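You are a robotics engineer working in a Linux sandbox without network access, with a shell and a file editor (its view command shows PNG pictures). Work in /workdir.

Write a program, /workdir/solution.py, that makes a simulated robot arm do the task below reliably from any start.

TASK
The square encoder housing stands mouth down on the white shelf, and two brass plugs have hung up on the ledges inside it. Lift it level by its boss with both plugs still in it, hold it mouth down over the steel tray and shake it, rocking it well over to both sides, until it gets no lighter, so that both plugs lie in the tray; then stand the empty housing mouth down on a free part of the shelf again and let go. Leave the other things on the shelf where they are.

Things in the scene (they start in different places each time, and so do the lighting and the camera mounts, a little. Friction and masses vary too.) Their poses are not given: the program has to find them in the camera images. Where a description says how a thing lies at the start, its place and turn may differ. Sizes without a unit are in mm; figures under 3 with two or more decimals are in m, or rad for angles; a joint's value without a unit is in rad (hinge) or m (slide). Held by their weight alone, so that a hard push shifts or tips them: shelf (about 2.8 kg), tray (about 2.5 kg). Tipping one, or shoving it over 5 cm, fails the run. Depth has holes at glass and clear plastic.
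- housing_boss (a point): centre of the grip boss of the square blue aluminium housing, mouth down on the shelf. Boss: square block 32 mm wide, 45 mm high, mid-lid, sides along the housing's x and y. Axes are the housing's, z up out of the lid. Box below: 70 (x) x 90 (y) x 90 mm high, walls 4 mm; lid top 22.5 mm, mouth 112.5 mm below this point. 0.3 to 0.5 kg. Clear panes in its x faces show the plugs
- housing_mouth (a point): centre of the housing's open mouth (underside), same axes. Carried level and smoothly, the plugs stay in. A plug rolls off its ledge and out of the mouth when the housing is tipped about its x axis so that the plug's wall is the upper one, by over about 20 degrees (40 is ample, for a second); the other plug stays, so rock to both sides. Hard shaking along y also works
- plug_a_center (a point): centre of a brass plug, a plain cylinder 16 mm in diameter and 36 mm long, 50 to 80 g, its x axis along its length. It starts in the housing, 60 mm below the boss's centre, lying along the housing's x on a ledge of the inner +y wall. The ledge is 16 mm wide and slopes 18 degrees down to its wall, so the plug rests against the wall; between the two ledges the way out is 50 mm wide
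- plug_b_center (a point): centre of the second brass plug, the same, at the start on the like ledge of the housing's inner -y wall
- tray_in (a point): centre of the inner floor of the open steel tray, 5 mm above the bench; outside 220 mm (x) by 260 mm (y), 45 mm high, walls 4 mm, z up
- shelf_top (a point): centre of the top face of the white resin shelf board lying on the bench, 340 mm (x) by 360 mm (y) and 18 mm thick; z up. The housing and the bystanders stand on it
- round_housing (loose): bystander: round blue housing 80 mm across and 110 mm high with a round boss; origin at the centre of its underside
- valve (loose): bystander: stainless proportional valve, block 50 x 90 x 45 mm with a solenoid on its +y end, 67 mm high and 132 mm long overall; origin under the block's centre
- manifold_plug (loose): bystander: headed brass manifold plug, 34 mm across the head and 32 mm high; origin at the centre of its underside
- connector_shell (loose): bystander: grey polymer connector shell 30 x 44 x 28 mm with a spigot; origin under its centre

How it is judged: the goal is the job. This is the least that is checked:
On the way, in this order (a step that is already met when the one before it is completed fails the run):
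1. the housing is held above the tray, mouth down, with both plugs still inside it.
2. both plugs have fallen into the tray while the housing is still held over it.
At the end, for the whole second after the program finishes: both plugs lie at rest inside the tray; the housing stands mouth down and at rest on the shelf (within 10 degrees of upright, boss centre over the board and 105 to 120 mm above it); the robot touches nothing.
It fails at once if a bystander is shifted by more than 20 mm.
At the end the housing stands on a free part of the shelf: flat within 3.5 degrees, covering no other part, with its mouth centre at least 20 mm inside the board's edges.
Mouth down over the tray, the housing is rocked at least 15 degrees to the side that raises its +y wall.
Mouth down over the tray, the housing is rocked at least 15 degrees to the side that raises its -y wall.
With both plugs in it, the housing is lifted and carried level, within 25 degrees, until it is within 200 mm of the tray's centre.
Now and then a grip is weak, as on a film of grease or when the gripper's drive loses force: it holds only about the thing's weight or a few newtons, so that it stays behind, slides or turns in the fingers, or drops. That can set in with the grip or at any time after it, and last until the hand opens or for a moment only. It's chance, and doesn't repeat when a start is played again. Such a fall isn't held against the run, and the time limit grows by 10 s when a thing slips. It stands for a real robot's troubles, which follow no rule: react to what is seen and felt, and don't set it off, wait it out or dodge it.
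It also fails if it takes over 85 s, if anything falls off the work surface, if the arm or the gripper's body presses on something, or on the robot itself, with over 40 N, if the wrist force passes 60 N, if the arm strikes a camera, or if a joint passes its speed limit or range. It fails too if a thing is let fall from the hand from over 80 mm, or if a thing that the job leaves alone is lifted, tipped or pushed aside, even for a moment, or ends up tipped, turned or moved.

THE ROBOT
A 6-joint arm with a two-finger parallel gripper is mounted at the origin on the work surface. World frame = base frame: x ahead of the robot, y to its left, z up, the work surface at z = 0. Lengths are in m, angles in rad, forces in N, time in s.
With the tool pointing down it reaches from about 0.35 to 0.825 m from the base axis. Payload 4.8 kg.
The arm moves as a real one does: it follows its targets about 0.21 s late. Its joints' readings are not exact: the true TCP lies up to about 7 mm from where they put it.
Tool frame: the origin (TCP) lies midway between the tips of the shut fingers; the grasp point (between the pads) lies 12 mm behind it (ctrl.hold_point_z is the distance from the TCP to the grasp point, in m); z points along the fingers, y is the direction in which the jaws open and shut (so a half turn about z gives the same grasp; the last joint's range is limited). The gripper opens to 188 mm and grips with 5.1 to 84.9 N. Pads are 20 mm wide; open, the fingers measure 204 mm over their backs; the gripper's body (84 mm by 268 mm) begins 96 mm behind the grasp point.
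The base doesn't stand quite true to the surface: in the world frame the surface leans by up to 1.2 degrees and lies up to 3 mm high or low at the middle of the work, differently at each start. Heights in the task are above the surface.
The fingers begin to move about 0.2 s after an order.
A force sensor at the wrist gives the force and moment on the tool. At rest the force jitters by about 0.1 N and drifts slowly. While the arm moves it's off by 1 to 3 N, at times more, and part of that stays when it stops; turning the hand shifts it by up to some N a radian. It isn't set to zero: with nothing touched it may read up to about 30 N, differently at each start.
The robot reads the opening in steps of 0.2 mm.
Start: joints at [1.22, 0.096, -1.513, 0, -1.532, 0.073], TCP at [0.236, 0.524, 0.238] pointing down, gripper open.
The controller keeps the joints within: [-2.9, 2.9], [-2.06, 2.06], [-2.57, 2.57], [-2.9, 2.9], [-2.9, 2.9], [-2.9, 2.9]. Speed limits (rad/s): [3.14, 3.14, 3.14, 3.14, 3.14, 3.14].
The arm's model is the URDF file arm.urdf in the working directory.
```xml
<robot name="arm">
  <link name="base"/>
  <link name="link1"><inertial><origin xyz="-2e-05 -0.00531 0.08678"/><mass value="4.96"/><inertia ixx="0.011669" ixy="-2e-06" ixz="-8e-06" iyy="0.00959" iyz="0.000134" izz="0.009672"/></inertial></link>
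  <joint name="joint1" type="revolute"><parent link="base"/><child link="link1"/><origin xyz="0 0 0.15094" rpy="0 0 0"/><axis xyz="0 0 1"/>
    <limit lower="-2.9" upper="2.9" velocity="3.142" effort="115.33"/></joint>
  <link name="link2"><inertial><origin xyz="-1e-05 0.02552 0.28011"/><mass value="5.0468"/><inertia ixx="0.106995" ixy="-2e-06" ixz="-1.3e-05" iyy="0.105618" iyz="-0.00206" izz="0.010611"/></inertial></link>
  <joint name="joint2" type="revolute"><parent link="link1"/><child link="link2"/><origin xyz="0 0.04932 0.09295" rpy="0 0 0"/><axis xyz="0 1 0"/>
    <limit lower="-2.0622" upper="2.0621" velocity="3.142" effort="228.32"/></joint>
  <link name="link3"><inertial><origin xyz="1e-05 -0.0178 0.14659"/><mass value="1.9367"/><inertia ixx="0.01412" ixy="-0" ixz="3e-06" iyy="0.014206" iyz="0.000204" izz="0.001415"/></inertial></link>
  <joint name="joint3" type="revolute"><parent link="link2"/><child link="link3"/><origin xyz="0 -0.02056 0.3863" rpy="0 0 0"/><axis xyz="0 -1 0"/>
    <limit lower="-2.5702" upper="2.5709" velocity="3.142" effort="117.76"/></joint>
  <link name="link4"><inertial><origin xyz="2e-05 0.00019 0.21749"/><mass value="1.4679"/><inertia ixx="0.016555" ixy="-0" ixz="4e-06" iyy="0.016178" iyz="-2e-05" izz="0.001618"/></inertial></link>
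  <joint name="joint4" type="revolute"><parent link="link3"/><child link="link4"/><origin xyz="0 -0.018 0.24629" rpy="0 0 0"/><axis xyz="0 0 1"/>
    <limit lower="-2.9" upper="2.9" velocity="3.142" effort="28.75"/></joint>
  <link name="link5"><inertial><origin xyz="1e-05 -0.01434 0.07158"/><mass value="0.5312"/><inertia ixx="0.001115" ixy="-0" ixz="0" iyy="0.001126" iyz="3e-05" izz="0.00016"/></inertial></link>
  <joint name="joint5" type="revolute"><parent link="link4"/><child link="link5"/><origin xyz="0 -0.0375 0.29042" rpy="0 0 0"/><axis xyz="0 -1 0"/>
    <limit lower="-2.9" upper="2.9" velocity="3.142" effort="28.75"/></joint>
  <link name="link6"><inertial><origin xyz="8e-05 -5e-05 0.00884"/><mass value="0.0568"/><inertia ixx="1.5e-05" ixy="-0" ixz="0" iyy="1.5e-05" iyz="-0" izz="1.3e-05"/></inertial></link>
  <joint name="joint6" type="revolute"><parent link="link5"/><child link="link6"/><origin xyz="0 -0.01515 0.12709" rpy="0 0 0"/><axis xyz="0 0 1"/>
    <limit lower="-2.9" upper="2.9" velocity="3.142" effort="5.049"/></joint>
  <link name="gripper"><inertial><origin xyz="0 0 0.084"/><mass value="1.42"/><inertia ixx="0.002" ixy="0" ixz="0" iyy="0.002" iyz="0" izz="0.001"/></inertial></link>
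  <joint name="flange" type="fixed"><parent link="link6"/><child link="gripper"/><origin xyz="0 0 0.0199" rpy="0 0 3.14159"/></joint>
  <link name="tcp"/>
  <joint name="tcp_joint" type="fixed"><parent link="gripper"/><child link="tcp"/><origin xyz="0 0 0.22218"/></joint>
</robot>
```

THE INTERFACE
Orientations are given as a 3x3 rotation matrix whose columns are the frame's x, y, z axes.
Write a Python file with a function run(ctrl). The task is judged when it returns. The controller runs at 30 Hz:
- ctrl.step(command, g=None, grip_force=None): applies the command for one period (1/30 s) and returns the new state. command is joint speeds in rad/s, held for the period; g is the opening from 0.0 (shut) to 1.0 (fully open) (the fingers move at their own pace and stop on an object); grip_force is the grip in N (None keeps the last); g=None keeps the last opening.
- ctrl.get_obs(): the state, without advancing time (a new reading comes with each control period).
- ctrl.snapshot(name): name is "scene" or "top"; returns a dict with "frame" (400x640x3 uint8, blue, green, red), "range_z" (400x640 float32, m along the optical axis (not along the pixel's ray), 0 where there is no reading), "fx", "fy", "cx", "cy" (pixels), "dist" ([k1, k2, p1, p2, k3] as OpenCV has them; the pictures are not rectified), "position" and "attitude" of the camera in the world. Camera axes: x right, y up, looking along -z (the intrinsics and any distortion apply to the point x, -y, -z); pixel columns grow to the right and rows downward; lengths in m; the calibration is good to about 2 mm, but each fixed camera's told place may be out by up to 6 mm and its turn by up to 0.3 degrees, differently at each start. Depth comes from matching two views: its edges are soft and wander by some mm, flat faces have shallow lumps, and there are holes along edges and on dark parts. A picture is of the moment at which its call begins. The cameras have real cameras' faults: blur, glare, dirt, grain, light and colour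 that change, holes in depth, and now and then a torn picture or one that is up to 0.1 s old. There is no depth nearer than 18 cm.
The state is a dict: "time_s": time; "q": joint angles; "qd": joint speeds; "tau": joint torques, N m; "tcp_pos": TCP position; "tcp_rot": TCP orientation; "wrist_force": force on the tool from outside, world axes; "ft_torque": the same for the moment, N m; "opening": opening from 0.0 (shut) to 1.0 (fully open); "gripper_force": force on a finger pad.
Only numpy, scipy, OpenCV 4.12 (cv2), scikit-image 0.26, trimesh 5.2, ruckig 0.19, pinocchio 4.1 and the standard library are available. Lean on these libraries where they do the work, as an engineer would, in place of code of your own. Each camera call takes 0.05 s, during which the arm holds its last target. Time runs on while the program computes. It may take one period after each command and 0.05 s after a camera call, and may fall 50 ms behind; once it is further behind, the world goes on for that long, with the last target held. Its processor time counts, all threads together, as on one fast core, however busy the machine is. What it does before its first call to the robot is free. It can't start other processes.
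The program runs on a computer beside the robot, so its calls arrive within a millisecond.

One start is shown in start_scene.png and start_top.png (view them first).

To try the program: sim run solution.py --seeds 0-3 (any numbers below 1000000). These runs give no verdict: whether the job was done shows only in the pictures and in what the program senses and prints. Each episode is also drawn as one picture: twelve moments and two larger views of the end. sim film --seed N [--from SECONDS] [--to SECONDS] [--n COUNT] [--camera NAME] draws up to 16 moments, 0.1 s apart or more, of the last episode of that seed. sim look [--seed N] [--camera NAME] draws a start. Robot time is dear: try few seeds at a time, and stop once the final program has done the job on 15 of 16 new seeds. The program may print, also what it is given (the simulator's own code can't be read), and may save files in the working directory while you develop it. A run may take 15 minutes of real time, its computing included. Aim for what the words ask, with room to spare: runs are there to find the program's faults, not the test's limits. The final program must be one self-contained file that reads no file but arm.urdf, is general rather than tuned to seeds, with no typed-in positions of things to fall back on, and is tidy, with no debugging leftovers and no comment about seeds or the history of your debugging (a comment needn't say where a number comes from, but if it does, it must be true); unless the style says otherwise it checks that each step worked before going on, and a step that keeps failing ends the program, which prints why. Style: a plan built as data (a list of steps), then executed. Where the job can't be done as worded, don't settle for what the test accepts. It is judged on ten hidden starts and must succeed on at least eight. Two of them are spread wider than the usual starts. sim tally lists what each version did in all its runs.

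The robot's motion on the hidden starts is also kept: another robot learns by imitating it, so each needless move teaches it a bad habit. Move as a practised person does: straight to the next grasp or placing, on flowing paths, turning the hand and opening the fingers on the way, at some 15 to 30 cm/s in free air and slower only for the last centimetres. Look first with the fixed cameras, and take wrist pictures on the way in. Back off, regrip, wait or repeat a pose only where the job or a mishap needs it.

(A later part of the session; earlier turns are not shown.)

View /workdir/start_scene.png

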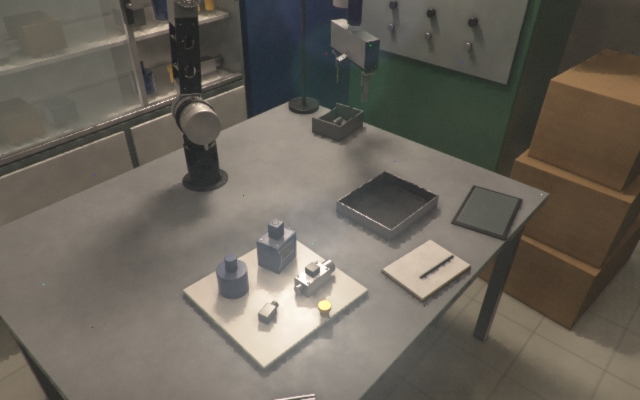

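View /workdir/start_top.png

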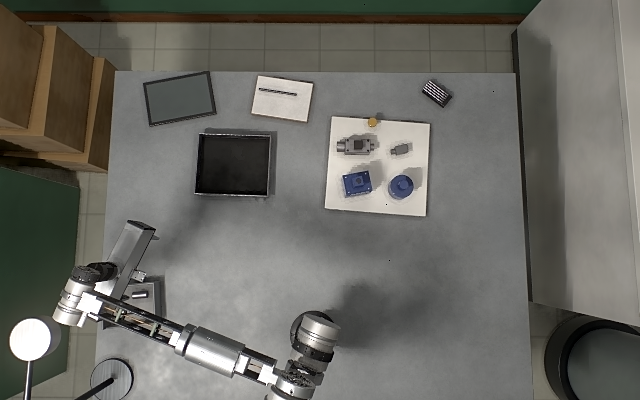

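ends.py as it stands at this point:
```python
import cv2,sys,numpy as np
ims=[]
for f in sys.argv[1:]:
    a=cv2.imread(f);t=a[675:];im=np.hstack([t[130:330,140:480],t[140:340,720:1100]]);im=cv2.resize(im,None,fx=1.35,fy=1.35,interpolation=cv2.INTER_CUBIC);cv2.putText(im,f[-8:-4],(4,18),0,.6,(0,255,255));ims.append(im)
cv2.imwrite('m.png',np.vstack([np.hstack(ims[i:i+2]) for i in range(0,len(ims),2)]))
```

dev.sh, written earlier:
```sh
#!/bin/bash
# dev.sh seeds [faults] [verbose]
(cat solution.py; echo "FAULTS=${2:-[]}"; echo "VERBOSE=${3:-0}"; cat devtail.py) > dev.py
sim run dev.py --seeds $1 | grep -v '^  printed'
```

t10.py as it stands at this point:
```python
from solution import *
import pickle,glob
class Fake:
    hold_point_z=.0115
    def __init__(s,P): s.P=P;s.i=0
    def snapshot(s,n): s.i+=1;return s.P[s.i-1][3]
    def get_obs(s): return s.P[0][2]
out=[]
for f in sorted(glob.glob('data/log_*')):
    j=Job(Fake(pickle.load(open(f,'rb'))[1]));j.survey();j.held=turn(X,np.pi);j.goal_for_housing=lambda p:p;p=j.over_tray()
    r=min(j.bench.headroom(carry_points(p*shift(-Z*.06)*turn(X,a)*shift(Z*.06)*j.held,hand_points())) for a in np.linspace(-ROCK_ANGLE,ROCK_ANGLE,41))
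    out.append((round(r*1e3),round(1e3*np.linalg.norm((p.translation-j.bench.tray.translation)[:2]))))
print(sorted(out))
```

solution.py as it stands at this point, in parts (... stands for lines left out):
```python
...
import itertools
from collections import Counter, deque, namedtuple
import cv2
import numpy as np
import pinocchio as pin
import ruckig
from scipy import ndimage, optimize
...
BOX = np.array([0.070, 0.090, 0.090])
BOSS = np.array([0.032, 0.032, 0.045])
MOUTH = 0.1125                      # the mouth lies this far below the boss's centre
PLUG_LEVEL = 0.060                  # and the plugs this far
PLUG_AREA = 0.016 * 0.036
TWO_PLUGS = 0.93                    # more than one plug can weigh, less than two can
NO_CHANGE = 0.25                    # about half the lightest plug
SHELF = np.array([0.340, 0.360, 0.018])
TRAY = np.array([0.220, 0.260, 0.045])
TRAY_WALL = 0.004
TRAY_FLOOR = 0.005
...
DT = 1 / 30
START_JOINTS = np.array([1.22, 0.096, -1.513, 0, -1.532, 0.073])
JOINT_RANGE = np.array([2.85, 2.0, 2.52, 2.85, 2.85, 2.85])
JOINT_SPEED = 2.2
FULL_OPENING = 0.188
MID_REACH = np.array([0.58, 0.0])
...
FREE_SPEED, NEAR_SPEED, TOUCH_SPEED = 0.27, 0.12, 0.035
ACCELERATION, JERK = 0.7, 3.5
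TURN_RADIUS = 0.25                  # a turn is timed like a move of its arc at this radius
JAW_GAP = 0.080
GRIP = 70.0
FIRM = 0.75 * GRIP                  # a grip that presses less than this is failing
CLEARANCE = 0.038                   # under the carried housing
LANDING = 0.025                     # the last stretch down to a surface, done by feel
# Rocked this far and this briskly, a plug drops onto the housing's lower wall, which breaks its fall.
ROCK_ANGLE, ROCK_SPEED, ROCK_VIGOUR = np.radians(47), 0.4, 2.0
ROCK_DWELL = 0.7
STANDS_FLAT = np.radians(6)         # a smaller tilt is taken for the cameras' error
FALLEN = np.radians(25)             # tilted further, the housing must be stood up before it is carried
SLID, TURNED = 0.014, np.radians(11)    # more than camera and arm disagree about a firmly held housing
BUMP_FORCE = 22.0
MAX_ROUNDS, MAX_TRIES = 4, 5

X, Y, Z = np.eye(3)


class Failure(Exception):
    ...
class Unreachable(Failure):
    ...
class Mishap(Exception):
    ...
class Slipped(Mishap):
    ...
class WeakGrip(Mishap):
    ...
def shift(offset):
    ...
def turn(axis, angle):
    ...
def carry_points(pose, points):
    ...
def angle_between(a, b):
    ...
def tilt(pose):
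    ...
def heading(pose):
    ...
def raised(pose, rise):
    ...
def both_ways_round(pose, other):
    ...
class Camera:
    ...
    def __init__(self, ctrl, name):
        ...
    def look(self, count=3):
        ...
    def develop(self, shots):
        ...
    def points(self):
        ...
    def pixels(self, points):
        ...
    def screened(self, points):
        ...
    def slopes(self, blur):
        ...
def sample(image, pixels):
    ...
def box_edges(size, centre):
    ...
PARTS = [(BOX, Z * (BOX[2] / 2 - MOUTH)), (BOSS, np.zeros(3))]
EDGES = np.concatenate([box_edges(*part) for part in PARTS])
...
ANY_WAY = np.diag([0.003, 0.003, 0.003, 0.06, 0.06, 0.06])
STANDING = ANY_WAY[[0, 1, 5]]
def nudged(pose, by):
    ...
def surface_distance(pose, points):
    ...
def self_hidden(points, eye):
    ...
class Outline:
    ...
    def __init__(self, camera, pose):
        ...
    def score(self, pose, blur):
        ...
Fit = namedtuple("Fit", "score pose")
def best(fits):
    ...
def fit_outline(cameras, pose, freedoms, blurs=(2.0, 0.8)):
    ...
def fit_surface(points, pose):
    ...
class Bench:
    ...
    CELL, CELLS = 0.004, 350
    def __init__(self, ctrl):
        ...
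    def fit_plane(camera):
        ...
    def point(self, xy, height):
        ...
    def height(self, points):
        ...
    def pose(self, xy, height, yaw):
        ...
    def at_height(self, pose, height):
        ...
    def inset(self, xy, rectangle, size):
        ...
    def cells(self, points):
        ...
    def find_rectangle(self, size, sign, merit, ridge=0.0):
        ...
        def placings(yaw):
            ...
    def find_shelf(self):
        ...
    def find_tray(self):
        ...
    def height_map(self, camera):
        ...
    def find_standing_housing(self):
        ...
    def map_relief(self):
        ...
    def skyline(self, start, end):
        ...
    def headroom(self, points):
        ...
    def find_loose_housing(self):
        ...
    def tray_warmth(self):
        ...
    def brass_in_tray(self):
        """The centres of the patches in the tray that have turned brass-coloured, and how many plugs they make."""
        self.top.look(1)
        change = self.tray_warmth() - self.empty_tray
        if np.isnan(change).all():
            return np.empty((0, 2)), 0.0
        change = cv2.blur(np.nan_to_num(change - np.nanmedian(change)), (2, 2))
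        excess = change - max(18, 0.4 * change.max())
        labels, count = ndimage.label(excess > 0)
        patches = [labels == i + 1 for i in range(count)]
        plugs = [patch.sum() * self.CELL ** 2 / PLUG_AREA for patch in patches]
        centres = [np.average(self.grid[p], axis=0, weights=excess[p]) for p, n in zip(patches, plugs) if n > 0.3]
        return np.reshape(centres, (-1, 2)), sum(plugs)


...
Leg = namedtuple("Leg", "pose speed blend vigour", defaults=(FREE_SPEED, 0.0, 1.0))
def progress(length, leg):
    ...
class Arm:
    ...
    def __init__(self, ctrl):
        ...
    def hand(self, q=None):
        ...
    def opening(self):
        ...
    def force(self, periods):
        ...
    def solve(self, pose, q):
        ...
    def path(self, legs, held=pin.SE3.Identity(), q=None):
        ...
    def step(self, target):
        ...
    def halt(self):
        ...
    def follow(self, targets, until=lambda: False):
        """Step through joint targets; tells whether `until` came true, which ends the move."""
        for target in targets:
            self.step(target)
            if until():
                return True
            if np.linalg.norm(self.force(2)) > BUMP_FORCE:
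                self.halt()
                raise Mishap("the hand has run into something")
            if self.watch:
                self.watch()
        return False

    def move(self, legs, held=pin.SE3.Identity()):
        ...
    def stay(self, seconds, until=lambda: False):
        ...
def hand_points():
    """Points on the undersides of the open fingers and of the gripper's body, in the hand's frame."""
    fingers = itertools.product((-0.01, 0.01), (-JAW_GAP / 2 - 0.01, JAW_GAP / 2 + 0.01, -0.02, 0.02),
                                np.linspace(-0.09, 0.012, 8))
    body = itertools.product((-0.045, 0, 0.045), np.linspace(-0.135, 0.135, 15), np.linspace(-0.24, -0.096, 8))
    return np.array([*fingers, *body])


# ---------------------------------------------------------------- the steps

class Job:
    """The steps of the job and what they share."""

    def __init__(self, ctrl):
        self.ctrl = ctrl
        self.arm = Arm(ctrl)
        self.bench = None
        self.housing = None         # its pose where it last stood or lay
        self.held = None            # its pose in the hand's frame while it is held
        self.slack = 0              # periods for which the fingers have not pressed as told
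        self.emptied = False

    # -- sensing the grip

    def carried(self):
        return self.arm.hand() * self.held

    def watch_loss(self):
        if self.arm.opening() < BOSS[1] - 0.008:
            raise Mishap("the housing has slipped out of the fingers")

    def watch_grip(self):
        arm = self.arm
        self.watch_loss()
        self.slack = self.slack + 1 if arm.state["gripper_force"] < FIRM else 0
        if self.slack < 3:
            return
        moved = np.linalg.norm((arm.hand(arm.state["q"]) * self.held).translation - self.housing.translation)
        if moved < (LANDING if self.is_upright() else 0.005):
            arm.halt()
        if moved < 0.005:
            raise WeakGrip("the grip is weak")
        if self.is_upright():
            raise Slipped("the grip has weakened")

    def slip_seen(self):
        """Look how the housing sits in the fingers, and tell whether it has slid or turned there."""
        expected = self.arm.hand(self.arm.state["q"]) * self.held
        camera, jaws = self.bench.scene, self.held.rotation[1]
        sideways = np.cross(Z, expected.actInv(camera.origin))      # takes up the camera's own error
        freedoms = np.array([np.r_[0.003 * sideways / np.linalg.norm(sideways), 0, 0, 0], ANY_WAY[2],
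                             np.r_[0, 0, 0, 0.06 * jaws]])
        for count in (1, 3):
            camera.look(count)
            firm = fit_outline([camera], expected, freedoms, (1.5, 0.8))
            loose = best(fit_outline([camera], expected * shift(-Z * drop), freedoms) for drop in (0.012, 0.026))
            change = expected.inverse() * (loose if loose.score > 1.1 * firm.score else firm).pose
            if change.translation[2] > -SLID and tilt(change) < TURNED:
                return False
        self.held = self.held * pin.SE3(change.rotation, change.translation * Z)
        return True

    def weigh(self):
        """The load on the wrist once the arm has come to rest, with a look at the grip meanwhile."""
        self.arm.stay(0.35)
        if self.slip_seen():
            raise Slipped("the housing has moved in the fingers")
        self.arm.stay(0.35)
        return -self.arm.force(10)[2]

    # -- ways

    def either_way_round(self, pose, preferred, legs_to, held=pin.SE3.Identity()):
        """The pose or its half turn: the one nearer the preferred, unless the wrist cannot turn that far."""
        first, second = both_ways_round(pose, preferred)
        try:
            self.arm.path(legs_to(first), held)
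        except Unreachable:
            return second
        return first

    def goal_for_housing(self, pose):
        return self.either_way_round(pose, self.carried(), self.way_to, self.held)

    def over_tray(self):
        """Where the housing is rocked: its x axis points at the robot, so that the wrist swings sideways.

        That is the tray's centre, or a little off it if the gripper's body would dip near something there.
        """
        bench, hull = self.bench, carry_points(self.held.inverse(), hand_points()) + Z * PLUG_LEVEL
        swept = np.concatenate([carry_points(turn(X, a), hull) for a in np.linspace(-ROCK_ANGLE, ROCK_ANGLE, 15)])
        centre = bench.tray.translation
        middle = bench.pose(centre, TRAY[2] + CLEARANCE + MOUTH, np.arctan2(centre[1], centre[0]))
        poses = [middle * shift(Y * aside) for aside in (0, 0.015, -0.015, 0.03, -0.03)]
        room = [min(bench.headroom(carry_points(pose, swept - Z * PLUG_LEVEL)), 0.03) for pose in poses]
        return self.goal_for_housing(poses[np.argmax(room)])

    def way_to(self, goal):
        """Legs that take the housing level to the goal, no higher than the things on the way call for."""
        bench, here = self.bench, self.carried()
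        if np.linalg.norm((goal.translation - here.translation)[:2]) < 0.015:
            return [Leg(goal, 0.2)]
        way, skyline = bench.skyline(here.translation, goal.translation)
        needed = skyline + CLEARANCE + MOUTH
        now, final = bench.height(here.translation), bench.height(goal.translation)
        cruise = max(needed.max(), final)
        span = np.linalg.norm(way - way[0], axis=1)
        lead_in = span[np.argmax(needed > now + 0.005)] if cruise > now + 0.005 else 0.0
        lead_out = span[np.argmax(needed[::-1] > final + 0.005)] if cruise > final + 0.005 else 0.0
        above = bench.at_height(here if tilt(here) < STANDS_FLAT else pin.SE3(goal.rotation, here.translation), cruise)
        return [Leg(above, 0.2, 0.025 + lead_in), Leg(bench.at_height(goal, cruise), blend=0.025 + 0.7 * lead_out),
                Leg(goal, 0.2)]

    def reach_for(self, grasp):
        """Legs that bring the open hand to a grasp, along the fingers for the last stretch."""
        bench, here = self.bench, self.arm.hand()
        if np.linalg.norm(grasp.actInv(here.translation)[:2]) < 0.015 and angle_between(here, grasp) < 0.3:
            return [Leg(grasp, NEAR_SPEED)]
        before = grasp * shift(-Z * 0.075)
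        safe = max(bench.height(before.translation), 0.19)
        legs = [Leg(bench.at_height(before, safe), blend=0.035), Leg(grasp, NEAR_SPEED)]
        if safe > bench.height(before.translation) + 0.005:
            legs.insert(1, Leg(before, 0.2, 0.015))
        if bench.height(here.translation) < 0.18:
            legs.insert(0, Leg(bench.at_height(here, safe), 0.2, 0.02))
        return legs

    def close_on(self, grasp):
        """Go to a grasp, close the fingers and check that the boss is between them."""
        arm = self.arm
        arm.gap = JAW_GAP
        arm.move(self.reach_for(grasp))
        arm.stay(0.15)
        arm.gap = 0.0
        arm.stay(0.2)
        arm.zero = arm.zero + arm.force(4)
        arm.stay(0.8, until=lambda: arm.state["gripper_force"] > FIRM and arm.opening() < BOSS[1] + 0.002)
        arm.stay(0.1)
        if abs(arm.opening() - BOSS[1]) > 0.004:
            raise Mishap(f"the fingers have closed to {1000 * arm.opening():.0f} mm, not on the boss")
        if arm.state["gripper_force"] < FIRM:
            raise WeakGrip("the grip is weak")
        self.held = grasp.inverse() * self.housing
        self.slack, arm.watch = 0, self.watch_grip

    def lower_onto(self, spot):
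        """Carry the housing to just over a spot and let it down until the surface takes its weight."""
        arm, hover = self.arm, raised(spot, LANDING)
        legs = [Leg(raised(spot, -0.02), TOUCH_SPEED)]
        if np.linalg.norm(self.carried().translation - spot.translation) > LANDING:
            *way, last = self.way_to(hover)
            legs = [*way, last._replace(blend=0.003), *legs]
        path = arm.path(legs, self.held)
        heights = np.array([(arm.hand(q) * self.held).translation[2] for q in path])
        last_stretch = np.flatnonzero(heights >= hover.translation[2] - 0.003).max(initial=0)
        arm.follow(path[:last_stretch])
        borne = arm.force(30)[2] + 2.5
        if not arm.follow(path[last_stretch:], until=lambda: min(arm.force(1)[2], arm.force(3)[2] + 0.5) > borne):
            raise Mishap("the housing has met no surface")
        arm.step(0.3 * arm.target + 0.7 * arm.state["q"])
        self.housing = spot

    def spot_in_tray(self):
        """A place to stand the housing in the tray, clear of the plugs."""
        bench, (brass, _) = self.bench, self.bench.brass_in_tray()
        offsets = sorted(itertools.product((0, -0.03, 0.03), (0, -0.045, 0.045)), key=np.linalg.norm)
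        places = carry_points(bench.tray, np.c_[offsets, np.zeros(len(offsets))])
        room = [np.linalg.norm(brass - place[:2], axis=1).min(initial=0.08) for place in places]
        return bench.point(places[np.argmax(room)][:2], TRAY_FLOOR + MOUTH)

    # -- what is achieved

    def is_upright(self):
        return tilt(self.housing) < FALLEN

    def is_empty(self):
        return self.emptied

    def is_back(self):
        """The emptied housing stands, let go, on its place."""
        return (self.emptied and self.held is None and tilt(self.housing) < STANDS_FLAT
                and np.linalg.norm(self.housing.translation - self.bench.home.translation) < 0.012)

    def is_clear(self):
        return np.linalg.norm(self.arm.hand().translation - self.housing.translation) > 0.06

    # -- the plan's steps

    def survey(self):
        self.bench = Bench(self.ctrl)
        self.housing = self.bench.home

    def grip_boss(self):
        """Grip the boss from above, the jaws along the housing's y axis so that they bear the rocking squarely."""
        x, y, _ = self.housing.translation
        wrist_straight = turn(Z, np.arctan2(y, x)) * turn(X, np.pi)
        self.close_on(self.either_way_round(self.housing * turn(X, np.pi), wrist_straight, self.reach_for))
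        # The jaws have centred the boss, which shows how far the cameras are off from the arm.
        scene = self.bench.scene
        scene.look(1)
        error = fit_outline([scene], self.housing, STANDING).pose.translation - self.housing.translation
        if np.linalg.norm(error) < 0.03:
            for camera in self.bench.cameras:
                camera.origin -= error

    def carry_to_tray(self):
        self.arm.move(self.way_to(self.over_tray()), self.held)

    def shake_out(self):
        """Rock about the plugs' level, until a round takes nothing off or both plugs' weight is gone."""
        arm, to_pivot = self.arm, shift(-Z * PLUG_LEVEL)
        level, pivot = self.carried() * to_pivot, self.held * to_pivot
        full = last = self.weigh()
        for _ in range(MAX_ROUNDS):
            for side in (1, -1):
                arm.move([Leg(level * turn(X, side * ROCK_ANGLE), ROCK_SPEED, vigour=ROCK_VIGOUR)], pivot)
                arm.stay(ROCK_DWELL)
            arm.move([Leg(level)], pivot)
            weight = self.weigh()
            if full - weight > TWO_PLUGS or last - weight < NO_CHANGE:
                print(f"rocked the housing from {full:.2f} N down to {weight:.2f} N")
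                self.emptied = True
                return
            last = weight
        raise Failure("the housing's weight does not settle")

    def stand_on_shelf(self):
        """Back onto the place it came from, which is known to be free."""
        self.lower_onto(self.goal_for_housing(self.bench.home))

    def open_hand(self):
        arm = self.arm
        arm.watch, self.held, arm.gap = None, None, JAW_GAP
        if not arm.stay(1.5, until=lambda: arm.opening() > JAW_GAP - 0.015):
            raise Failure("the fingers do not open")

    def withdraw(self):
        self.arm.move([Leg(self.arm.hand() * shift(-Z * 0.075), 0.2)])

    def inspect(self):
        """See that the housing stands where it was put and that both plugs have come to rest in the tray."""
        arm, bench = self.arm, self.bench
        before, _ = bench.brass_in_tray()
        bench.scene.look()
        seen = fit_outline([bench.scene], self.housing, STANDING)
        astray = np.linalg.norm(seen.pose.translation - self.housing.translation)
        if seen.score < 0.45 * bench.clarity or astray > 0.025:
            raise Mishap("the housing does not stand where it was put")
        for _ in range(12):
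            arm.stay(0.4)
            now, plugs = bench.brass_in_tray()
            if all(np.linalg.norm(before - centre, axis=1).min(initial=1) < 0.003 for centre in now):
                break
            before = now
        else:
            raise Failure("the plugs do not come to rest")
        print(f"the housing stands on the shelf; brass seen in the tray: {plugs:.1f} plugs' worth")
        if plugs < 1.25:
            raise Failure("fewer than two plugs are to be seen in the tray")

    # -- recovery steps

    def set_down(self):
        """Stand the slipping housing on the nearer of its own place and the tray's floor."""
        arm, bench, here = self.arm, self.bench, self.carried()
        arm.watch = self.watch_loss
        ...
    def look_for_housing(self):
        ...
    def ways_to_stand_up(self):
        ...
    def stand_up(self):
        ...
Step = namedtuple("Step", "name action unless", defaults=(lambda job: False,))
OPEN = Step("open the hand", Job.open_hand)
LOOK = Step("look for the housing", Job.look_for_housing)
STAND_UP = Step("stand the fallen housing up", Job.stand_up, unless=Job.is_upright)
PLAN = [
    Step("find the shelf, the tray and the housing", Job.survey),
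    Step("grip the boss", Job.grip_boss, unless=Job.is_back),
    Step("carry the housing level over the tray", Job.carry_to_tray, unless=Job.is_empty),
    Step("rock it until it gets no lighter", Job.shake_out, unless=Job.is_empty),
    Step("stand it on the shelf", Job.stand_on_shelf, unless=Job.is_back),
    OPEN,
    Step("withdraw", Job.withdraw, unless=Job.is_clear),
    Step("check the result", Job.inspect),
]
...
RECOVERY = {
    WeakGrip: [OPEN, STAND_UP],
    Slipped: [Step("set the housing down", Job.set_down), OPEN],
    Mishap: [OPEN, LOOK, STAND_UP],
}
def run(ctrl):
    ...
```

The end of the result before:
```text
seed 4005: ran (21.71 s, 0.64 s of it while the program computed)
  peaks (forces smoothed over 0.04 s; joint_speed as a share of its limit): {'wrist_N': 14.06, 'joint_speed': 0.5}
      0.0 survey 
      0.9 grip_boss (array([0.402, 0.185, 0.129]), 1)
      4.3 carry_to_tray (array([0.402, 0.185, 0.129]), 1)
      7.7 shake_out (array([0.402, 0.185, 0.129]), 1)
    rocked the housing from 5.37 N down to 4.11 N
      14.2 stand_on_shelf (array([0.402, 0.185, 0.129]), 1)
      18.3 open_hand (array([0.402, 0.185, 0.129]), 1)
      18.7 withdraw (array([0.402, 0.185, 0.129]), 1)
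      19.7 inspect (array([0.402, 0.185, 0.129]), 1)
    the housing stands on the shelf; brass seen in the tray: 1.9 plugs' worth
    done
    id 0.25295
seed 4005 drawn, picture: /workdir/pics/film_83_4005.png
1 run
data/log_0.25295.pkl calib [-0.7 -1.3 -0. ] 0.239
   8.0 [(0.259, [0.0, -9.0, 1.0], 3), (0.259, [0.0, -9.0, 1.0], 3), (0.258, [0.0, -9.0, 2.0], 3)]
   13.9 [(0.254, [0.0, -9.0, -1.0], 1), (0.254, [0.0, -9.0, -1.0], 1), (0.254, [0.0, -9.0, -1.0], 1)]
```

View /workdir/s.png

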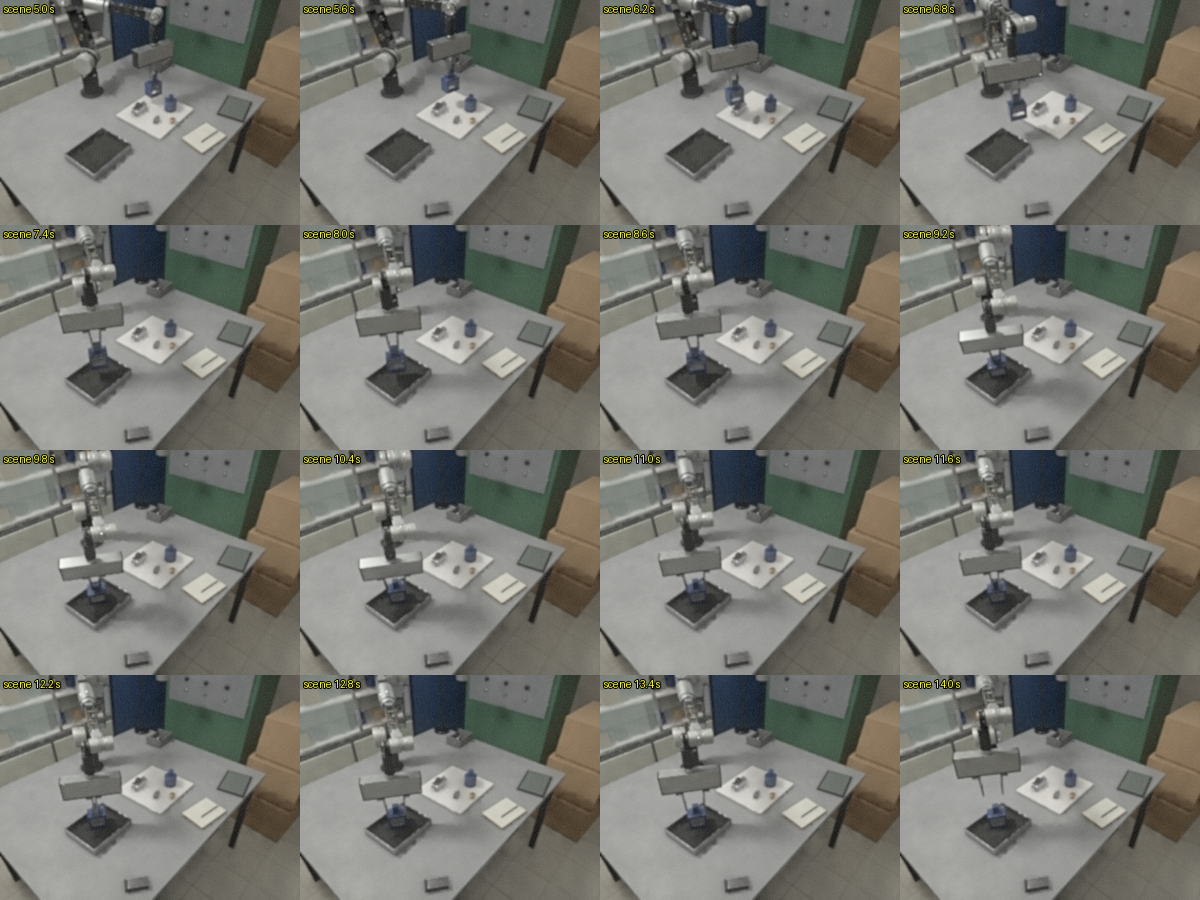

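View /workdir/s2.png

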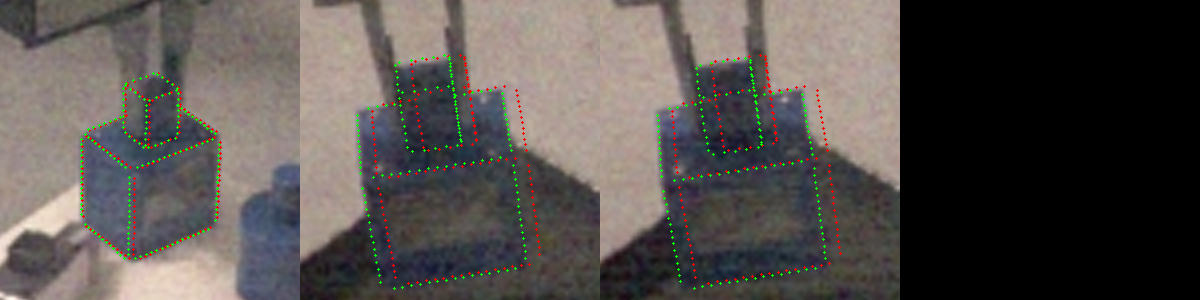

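```bash
cd /workdir; python - <<'E'
s=open('solution.py').read()
def rep(a,b):
    global s
    assert s.count(a)==1,(s.count(a),a)
    s=s.replace(a,b)
def between(a,b,new):
    global s
    i=s.index(a);j=s.index(b,i);s=s[:i]+new+s[j:]
between("    def slip_seen","    def weigh",'''    def slip_seen(self):
        """Look whether the housing has slid down in the fingers; a second look must confirm it."""
        camera, expected = self.bench.scene, self.arm.hand(self.arm.state["q"]) * self.held
        sideways = np.cross(Z, expected.actInv(camera.origin))      # takes up the camera's own error
        freedoms = np.array([np.r_[0.003 * sideways / np.linalg.norm(sideways), 0, 0, 0], ANY_WAY[2]])
        for count in (1, 3):
            camera.look(count)
            firm, *loose = (fit_outline([camera], expected * shift(-Z * drop), freedoms) for drop in (0, 0.014, 0.028))
            seen = best(loose) if best(loose).score > 1.15 * firm.score else firm
            slide = -expected.actInv(seen.pose.translation)[2]
            if slide < SLID:
                return False
        self.held = self.held * shift(-Z * slide)
        return True

''')
between("SLID, TURNED","BUMP_FORCE","SLID = 0.014                        # more than camera and arm disagree about a firmly held housing\n")
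rep("the housing has moved in the fingers","the housing has slid in the fingers")
rep("ROCK_DWELL = 0.7\n","ROCK_DWELL = 0.7\nROCK_HEIGHT = TRAY[2] + 0.030       # of the mouth\n")
rep("bench.pose(centre, TRAY[2] + CLEARANCE + MOUTH,","bench.pose(centre, ROCK_HEIGHT + MOUTH,")
between("        patches = [labels","\n\n# ----",'''        patches = [patch for patch in (labels == i + 1 for i in range(count)) if patch.sum() > 8]
        centres = [np.average(self.grid[patch], axis=0, weights=excess[patch]) for patch in patches]
        plugs = sum(1 if patch.sum() * self.CELL ** 2 < 1.4 * PLUG_AREA else 2 for patch in patches)
        return np.reshape(centres, (-1, 2)), plugs
''')
rep("return np.empty((0, 2)), 0.0","return np.empty((0, 2)), 0")
between('''        print(f"the housing stands on the shelf; brass''',"    # -- recovery",'''        if plugs < 2:
            raise Failure("fewer than two plugs are to be seen in the tray")
        print("the housing stands on the shelf and the plugs lie in the tray")

''')
open('solution.py','w').write(s)
E
awk 'length>120' solution.py
cat > t11.py <<'E'
from solution import *
import pickle,glob
class Fake:
    hold_point_z=.0115
    def __init__(s,P): s.P=P;s.i=0;s.fix=None
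    def snapshot(s,n):
        if s.fix is not None: return s.fix
        s.i+=1;return s.P[s.i-1][3]
    def get_obs(s): return s.P[0][2]
fa=hit=n=0;pl=[]
for f in sorted(glob.glob('data/log_*')):
    L,P=pickle.load(open(f,'rb'));c=Fake(P);j=Job(c);j.survey();b=j.bench;held=None
    for tag,nm,o,p in P[6:]:
        if nm!='scene':continue
        c.fix=p;j.arm.state=o
        if tag=='grip_boss':
            if held is not None: break
            b.scene.look(1);b.scene.origin-=fit_outline([b.scene],b.home,STANDING).pose.translation-b.home.translation
            held=both_ways_round(b.home*turn(X,np.pi),j.arm.hand(o['q']))[0].inverse()*b.home
        if tag=='shake_out':
            n+=1;j.held=held;fa+=j.slip_seen();j.held=held*shift(Z*.024);hit+=j.slip_seen()
    for p in [p for p in P if p[0]=='inspect' and p[1]=='top'][-1:]: c.fix=p[3];pl.append(b.brass_in_tray()[1])
print('pictures',n,'false alarms',fa,'24 mm slides seen',hit,'plug counts',pl)
E
OMP_NUM_THREADS=1 python t11.py; python t10.py
```

```text
pictures 41 false alarms 0 24 mm slides seen 41 plug counts [3, 2, 2, 2, 2, 2, 2, 2, 2, 2, 2, 2, 2, 3, 2, 2, 2, 2, 2, 2, 2, 3, 2, 2, 2]
[(78, 0), (81, 0), (84, 0), (91, 0), (102, 0), (117, 0), (117, 0), (117, 0), (117, 0), (117, 0), (117, 0), (118, 0), (118, 0), (118, 0), (119, 0), (119, 0), (119, 0), (119, 0), (119, 0), (119, 0), (119, 0), (119, 0), (119, 0), (119, 0), (119, 0), (119, 0), (119, 0)]
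```

```bash
cd /workdir; md5sum solution.py; sim run solution.py --seeds 5000-5007 | grep -v -E '^  printed|drawn'; sim tally | tail -1; python ends.py pics/film_*_500?.png
```

View /workdir/m.png

```text
3f9eaa9b6e52a4d5aa54553b2a1d71b5  solution.py
seed 5000: ran (21.64 s, 0.68 s of it while the program computed)
  peaks (forces smoothed over 0.04 s; joint_speed as a share of its limit): {'wrist_N': 12.19, 'joint_speed': 0.51}
    rocked the housing from 4.88 N down to 3.58 N
    the housing stands on the shelf and the plugs lie in the tray
    done
seed 5001: ran (23.92 s, 0.79 s of it while the program computed)
  peaks (forces smoothed over 0.04 s; joint_speed as a share of its limit): {'wrist_N': 14.54, 'joint_speed': 0.51}
    rocked the housing from 4.62 N down to 3.31 N
    the housing stands on the shelf and the plugs lie in the tray
    done
seed 5002: ran (21.85 s, 0.68 s of it while the program computed)
  peaks (forces smoothed over 0.04 s; joint_speed as a share of its limit): {'wrist_N': 12.48, 'joint_speed': 0.55}
    rocked the housing from 4.92 N down to 3.61 N
    the housing stands on the shelf and the plugs lie in the tray
    done
seed 5003: ran (23.06 s, 0.76 s of it while the program computed)
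  peaks (forces smoothed over 0.04 s; joint_speed as a share of its limit): {'wrist_N': 12.35, 'joint_speed': 0.5}
    rocked the housing from 4.84 N down to 3.62 N
    the housing stands on the shelf and the plugs lie in the tray
    done
seed 5004: ran (22.83 s, 0.67 s of it while the program computed)
  peaks (forces smoothed over 0.04 s; joint_speed as a share of its limit): {'wrist_N': 15.24, 'joint_speed': 0.51}
    rocked the housing from 4.91 N down to 3.87 N
    the housing stands on the shelf and the plugs lie in the tray
    done
seed 5005: ran (22.62 s, 0.66 s of it while the program computed)
  peaks (forces smoothed over 0.04 s; joint_speed as a share of its limit): {'wrist_N': 13.21, 'joint_speed': 0.5}
    rocked the housing from 5.83 N down to 4.69 N
    the housing stands on the shelf and the plugs lie in the tray
    done
seed 5006: ran (22.02 s, 0.68 s of it while the program computed)
  peaks (forces smoothed over 0.04 s; joint_speed as a share of its limit): {'wrist_N': 8.67, 'joint_speed': 0.51}
    rocked the housing from 6.01 N down to 4.84 N
    the housing stands on the shelf and the plugs lie in the tray
    done
seed 5007: ran (23.17 s, 0.64 s of it while the program computed)
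  peaks (forces smoothed over 0.04 s; joint_speed as a share of its limit): {'wrist_N': 14.27, 'joint_speed': 0.5}
    rocked the housing from 5.28 N down to 4.13 N
    the housing stands on the shelf and the plugs lie in the tray
    done
8 run
version 23, solution.py as it stands: 8 runs, on seeds 5000-5007; peak wrist force 15 N, highest fall 63 mm, largest shift of a thing to be left alone 0 mm
```

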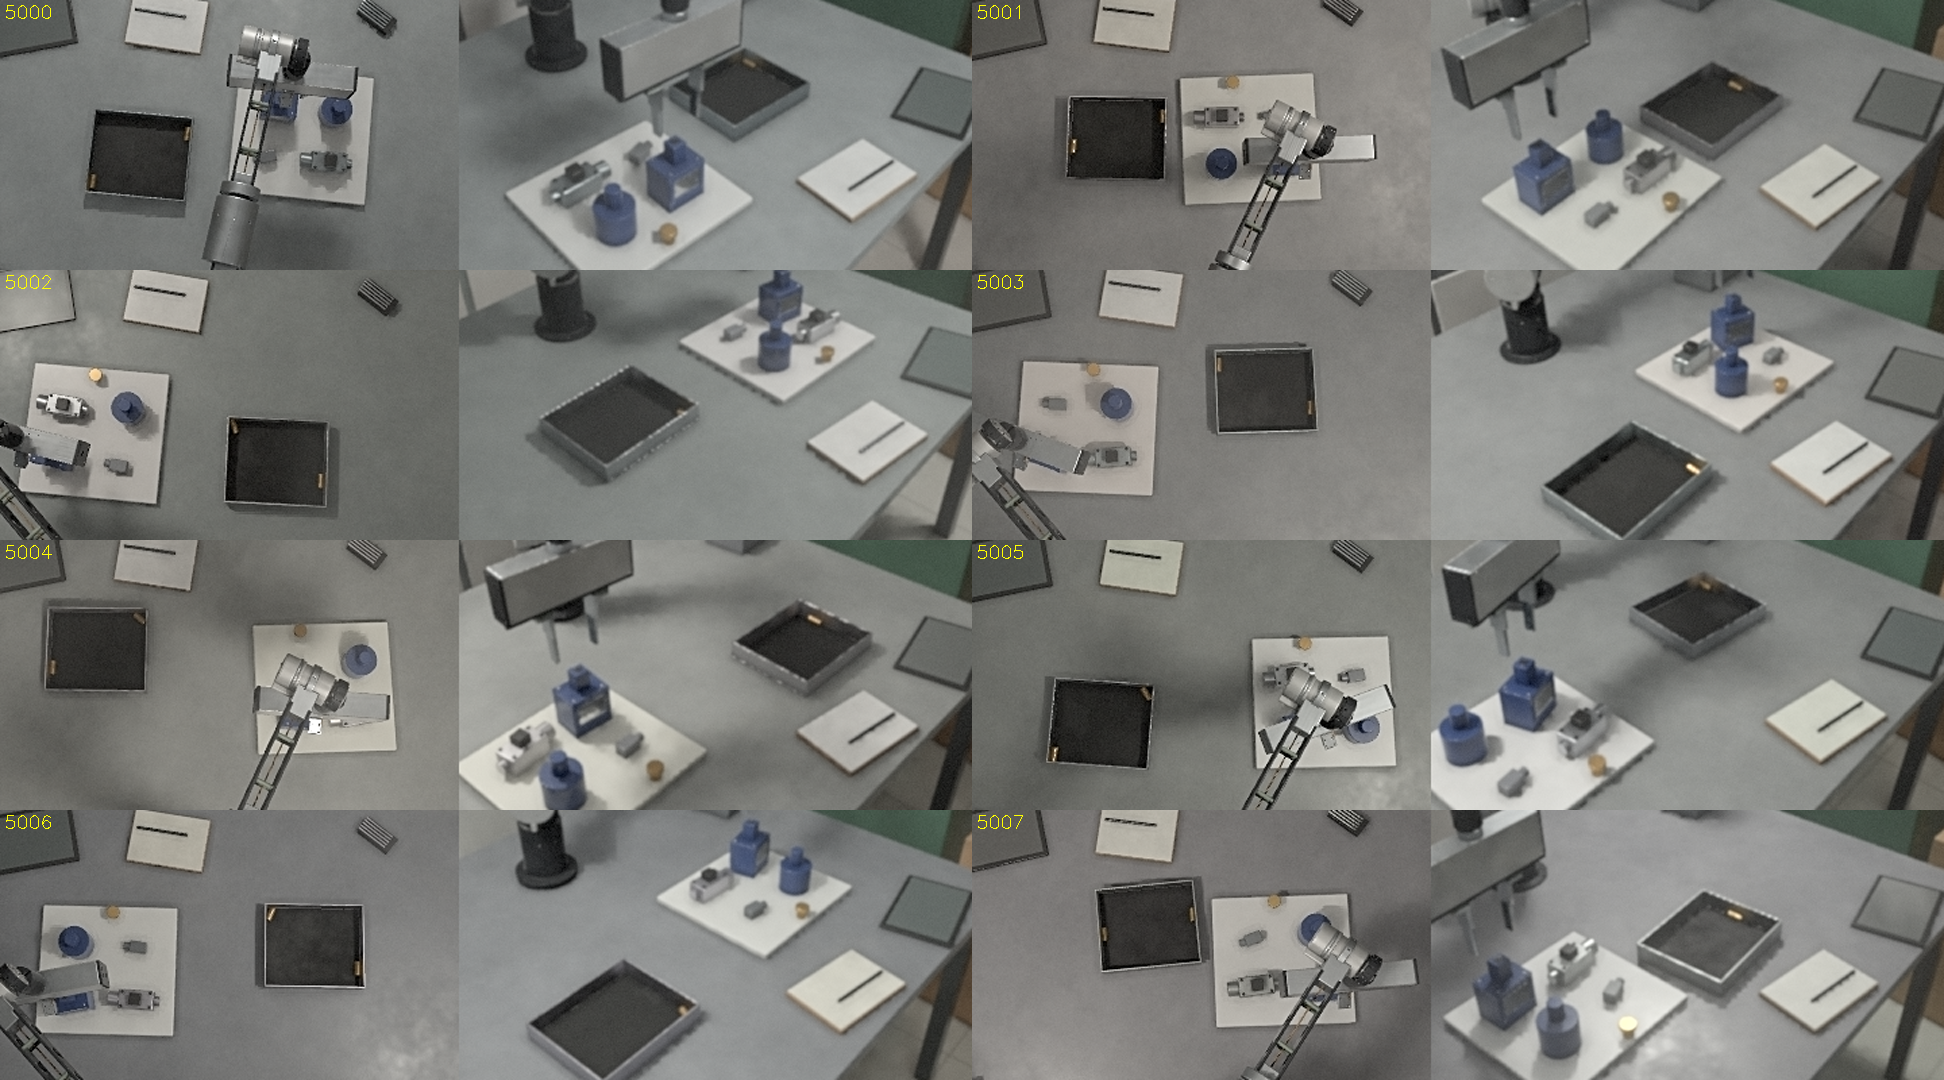

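```bash
cd /workdir; sim run solution.py --seeds 5008-5015 | grep -v -E '^  printed|drawn'; sim tally | tail -1; ./dev.sh 29-30 "[('shake_out',2.0,'open',.3)]" 0; sim tally | tail -1; python ends.py pics/film_*_500[89].png pics/film_*_501?.png pics/film_*_29.png pics/film_*_30.png; md5sum solution.py
```

View /workdir/m.png

```text
seed 5008: ran (19.97 s, 0.67 s of it while the program computed)
  peaks (forces smoothed over 0.04 s; joint_speed as a share of its limit): {'wrist_N': 11.37, 'joint_speed': 0.51}
    rocked the housing from 6.15 N down to 4.71 N
    the housing stands on the shelf and the plugs lie in the tray
    done
seed 5009: ran (22.72 s, 0.59 s of it while the program computed)
  peaks (forces smoothed over 0.04 s; joint_speed as a share of its limit): {'wrist_N': 8.77, 'joint_speed': 0.5}
    rocked the housing from 4.70 N down to 3.47 N
    the housing stands on the shelf and the plugs lie in the tray
    done
seed 5010: ran (21.07 s, 0.7 s of it while the program computed)
  peaks (forces smoothed over 0.04 s; joint_speed as a share of its limit): {'wrist_N': 14.55, 'joint_speed': 0.49}
    rocked the housing from 4.74 N down to 3.60 N
    the housing stands on the shelf and the plugs lie in the tray
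    done
seed 5011: ran (20.4 s, 0.63 s of it while the program computed)
  peaks (forces smoothed over 0.04 s; joint_speed as a share of its limit): {'wrist_N': 15.44, 'joint_speed': 0.5}
    rocked the housing from 4.77 N down to 3.56 N
    stopped at 'check the result': fewer than two plugs are to be seen in the tray
seed 5012: ran (20.92 s, 0.72 s of it while the program computed)
  peaks (forces smoothed over 0.04 s; joint_speed as a share of its limit): {'wrist_N': 12.96, 'joint_speed': 0.5}
    rocked the housing from 4.61 N down to 3.48 N
    the housing stands on the shelf and the plugs lie in the tray
    done
seed 5013: ran (23.22 s, 0.65 s of it while the program computed)
  peaks (forces smoothed over 0.04 s; joint_speed as a share of its limit): {'wrist_N': 10.09, 'joint_speed': 0.52}
    rocked the housing from 4.97 N down to 3.60 N
    the housing stands on the shelf and the plugs lie in the tray
    done
seed 5014: ran (22.37 s, 0.71 s of it while the program computed)
  peaks (forces smoothed over 0.04 s; joint_speed as a share of its limit): {'wrist_N': 15.02, 'joint_speed': 0.5}
    rocked the housing from 4.77 N down to 3.82 N
    the housing stands on the shelf and the plugs lie in the tray
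    done
seed 5015: ran (20.62 s, 0.62 s of it while the program computed)
  peaks (forces smoothed over 0.04 s; joint_speed as a share of its limit): {'wrist_N': 13.96, 'joint_speed': 0.51}
    rocked the housing from 4.76 N down to 3.48 N
    the housing stands on the shelf and the plugs lie in the tray
    done
8 run
version 23, solution.py as it stands: 16 runs, on seeds 5000-5015; peak wrist force 15 N, highest fall 66 mm, largest shift of a thing to be left alone 0 mm
seed 29: ran (40.8 s, 2.58 s of it while the program computed)
  peaks (forces smoothed over 0.04 s; joint_speed as a share of its limit): {'wrist_N': 15.13, 'joint_speed': 0.5}
    FAULT ('shake_out', 2.0, 'open', 0.3)
    rock it until it gets no lighter: the grip has weakened
    set the housing down: the housing's weight is gone
    rocked the housing from 4.18 N down to 3.21 N
    the housing stands on the shelf and the plugs lie in the tray
    done
    id 0.30414
seed 30: ran (37.96 s, 1.59 s of it while the program computed)
  peaks (forces smoothed over 0.04 s; joint_speed as a share of its limit): {'wrist_N': 8.99, 'joint_speed': 0.5}
    FAULT ('shake_out', 2.0, 'open', 0.3)
    rock it until it gets no lighter: the grip has weakened
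    set the housing down: the housing has slipped out of the fingers
    rocked the housing from 5.74 N down to 4.97 N
    the housing stands on the shelf and the plugs lie in the tray
    done
    id 0.25786
seed 29 drawn, picture: /workdir/pics/film_101_29.png
seed 30 drawn, picture: /workdir/pics/film_101_30.png
2 run
version 24, dev.py: 2 runs, on seeds 29-30; peak wrist force 15 N, highest fall 68 mm, largest shift of a thing to be left alone 0 mm
3f9eaa9b6e52a4d5aa54553b2a1d71b5  solution.py
```

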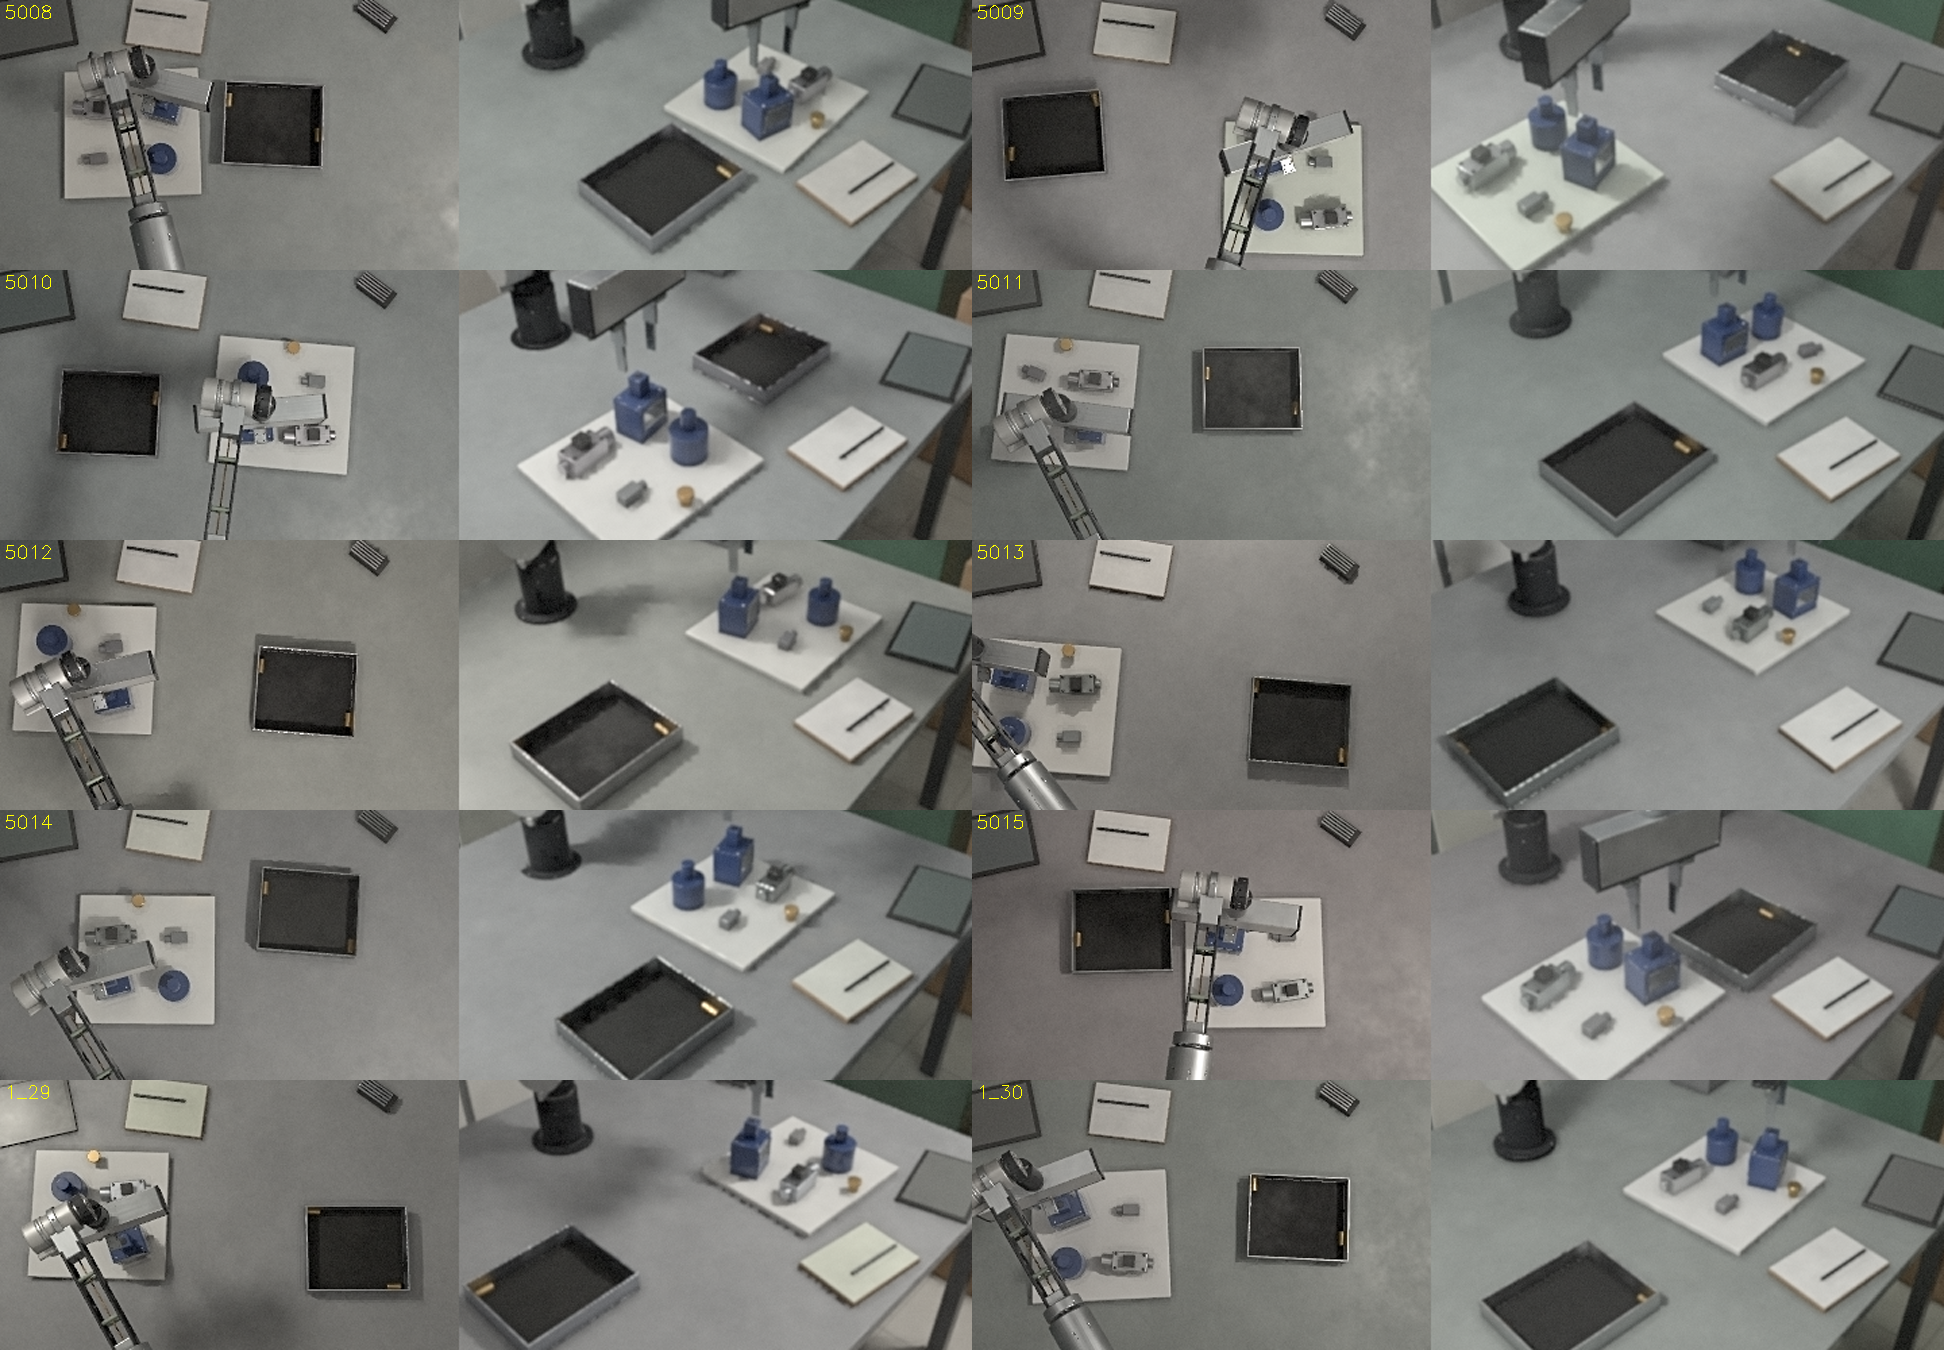

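```bash
cd /workdir; python -c "
import cv2,glob,numpy as np
o=[]
for s,(y,x) in(('5011',(892,345)),('5014',(885,387))):
  a=cv2.imread(glob.glob(f'pics/film_*_{s}.png')[0]);o.append(cv2.resize(cv2.convertScaleAbs(a[y-50:y+50,x-55:x+55],alpha=1.6),None,fx=6,fy=6,interpolation=cv2.INTER_CUBIC))
cv2.imwrite('m.png',np.hstack(o))"; mkdir -p dev; mv cap.py viz.py v2.py per.py mot.py exp1.py t[0-9]*.py plot.py pics.py lag.py reach.py shots.py inhand.py ends.py plug2d.py devtail.py dev.py dev.sh o.txt old data s.png s2.png m_*.png dev/; ls
```

View /workdir/m.png

```text
arm.urdf
dev
m.png
pics
solution.py
start_scene.png
start_top.png
```

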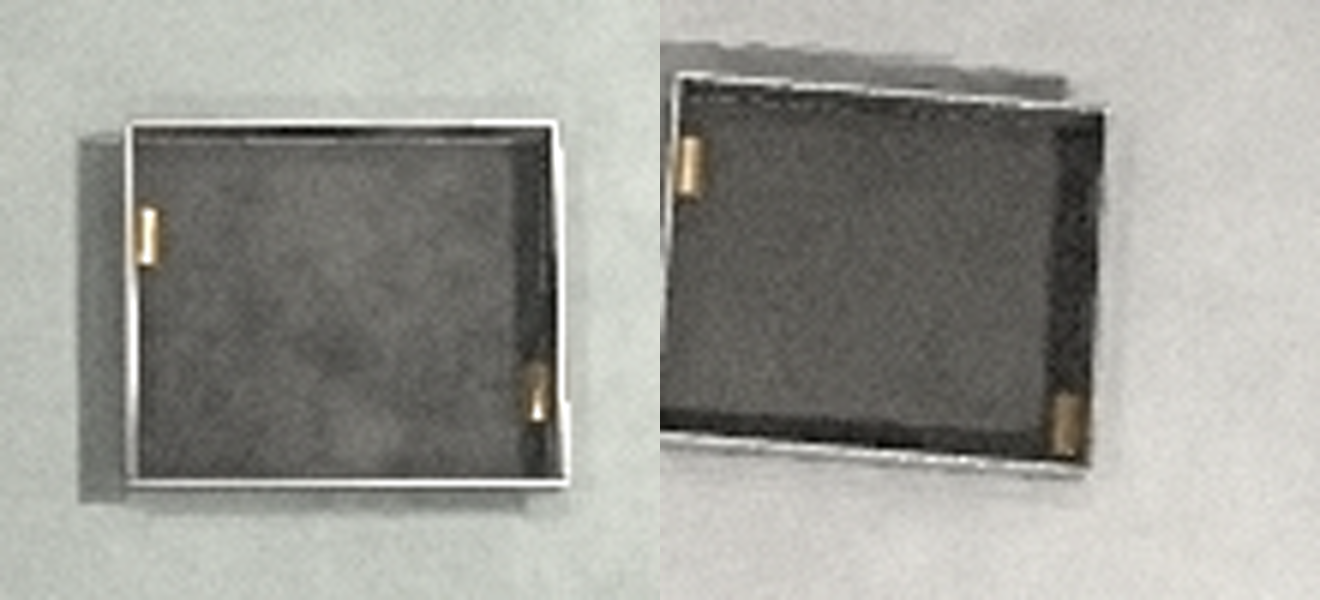

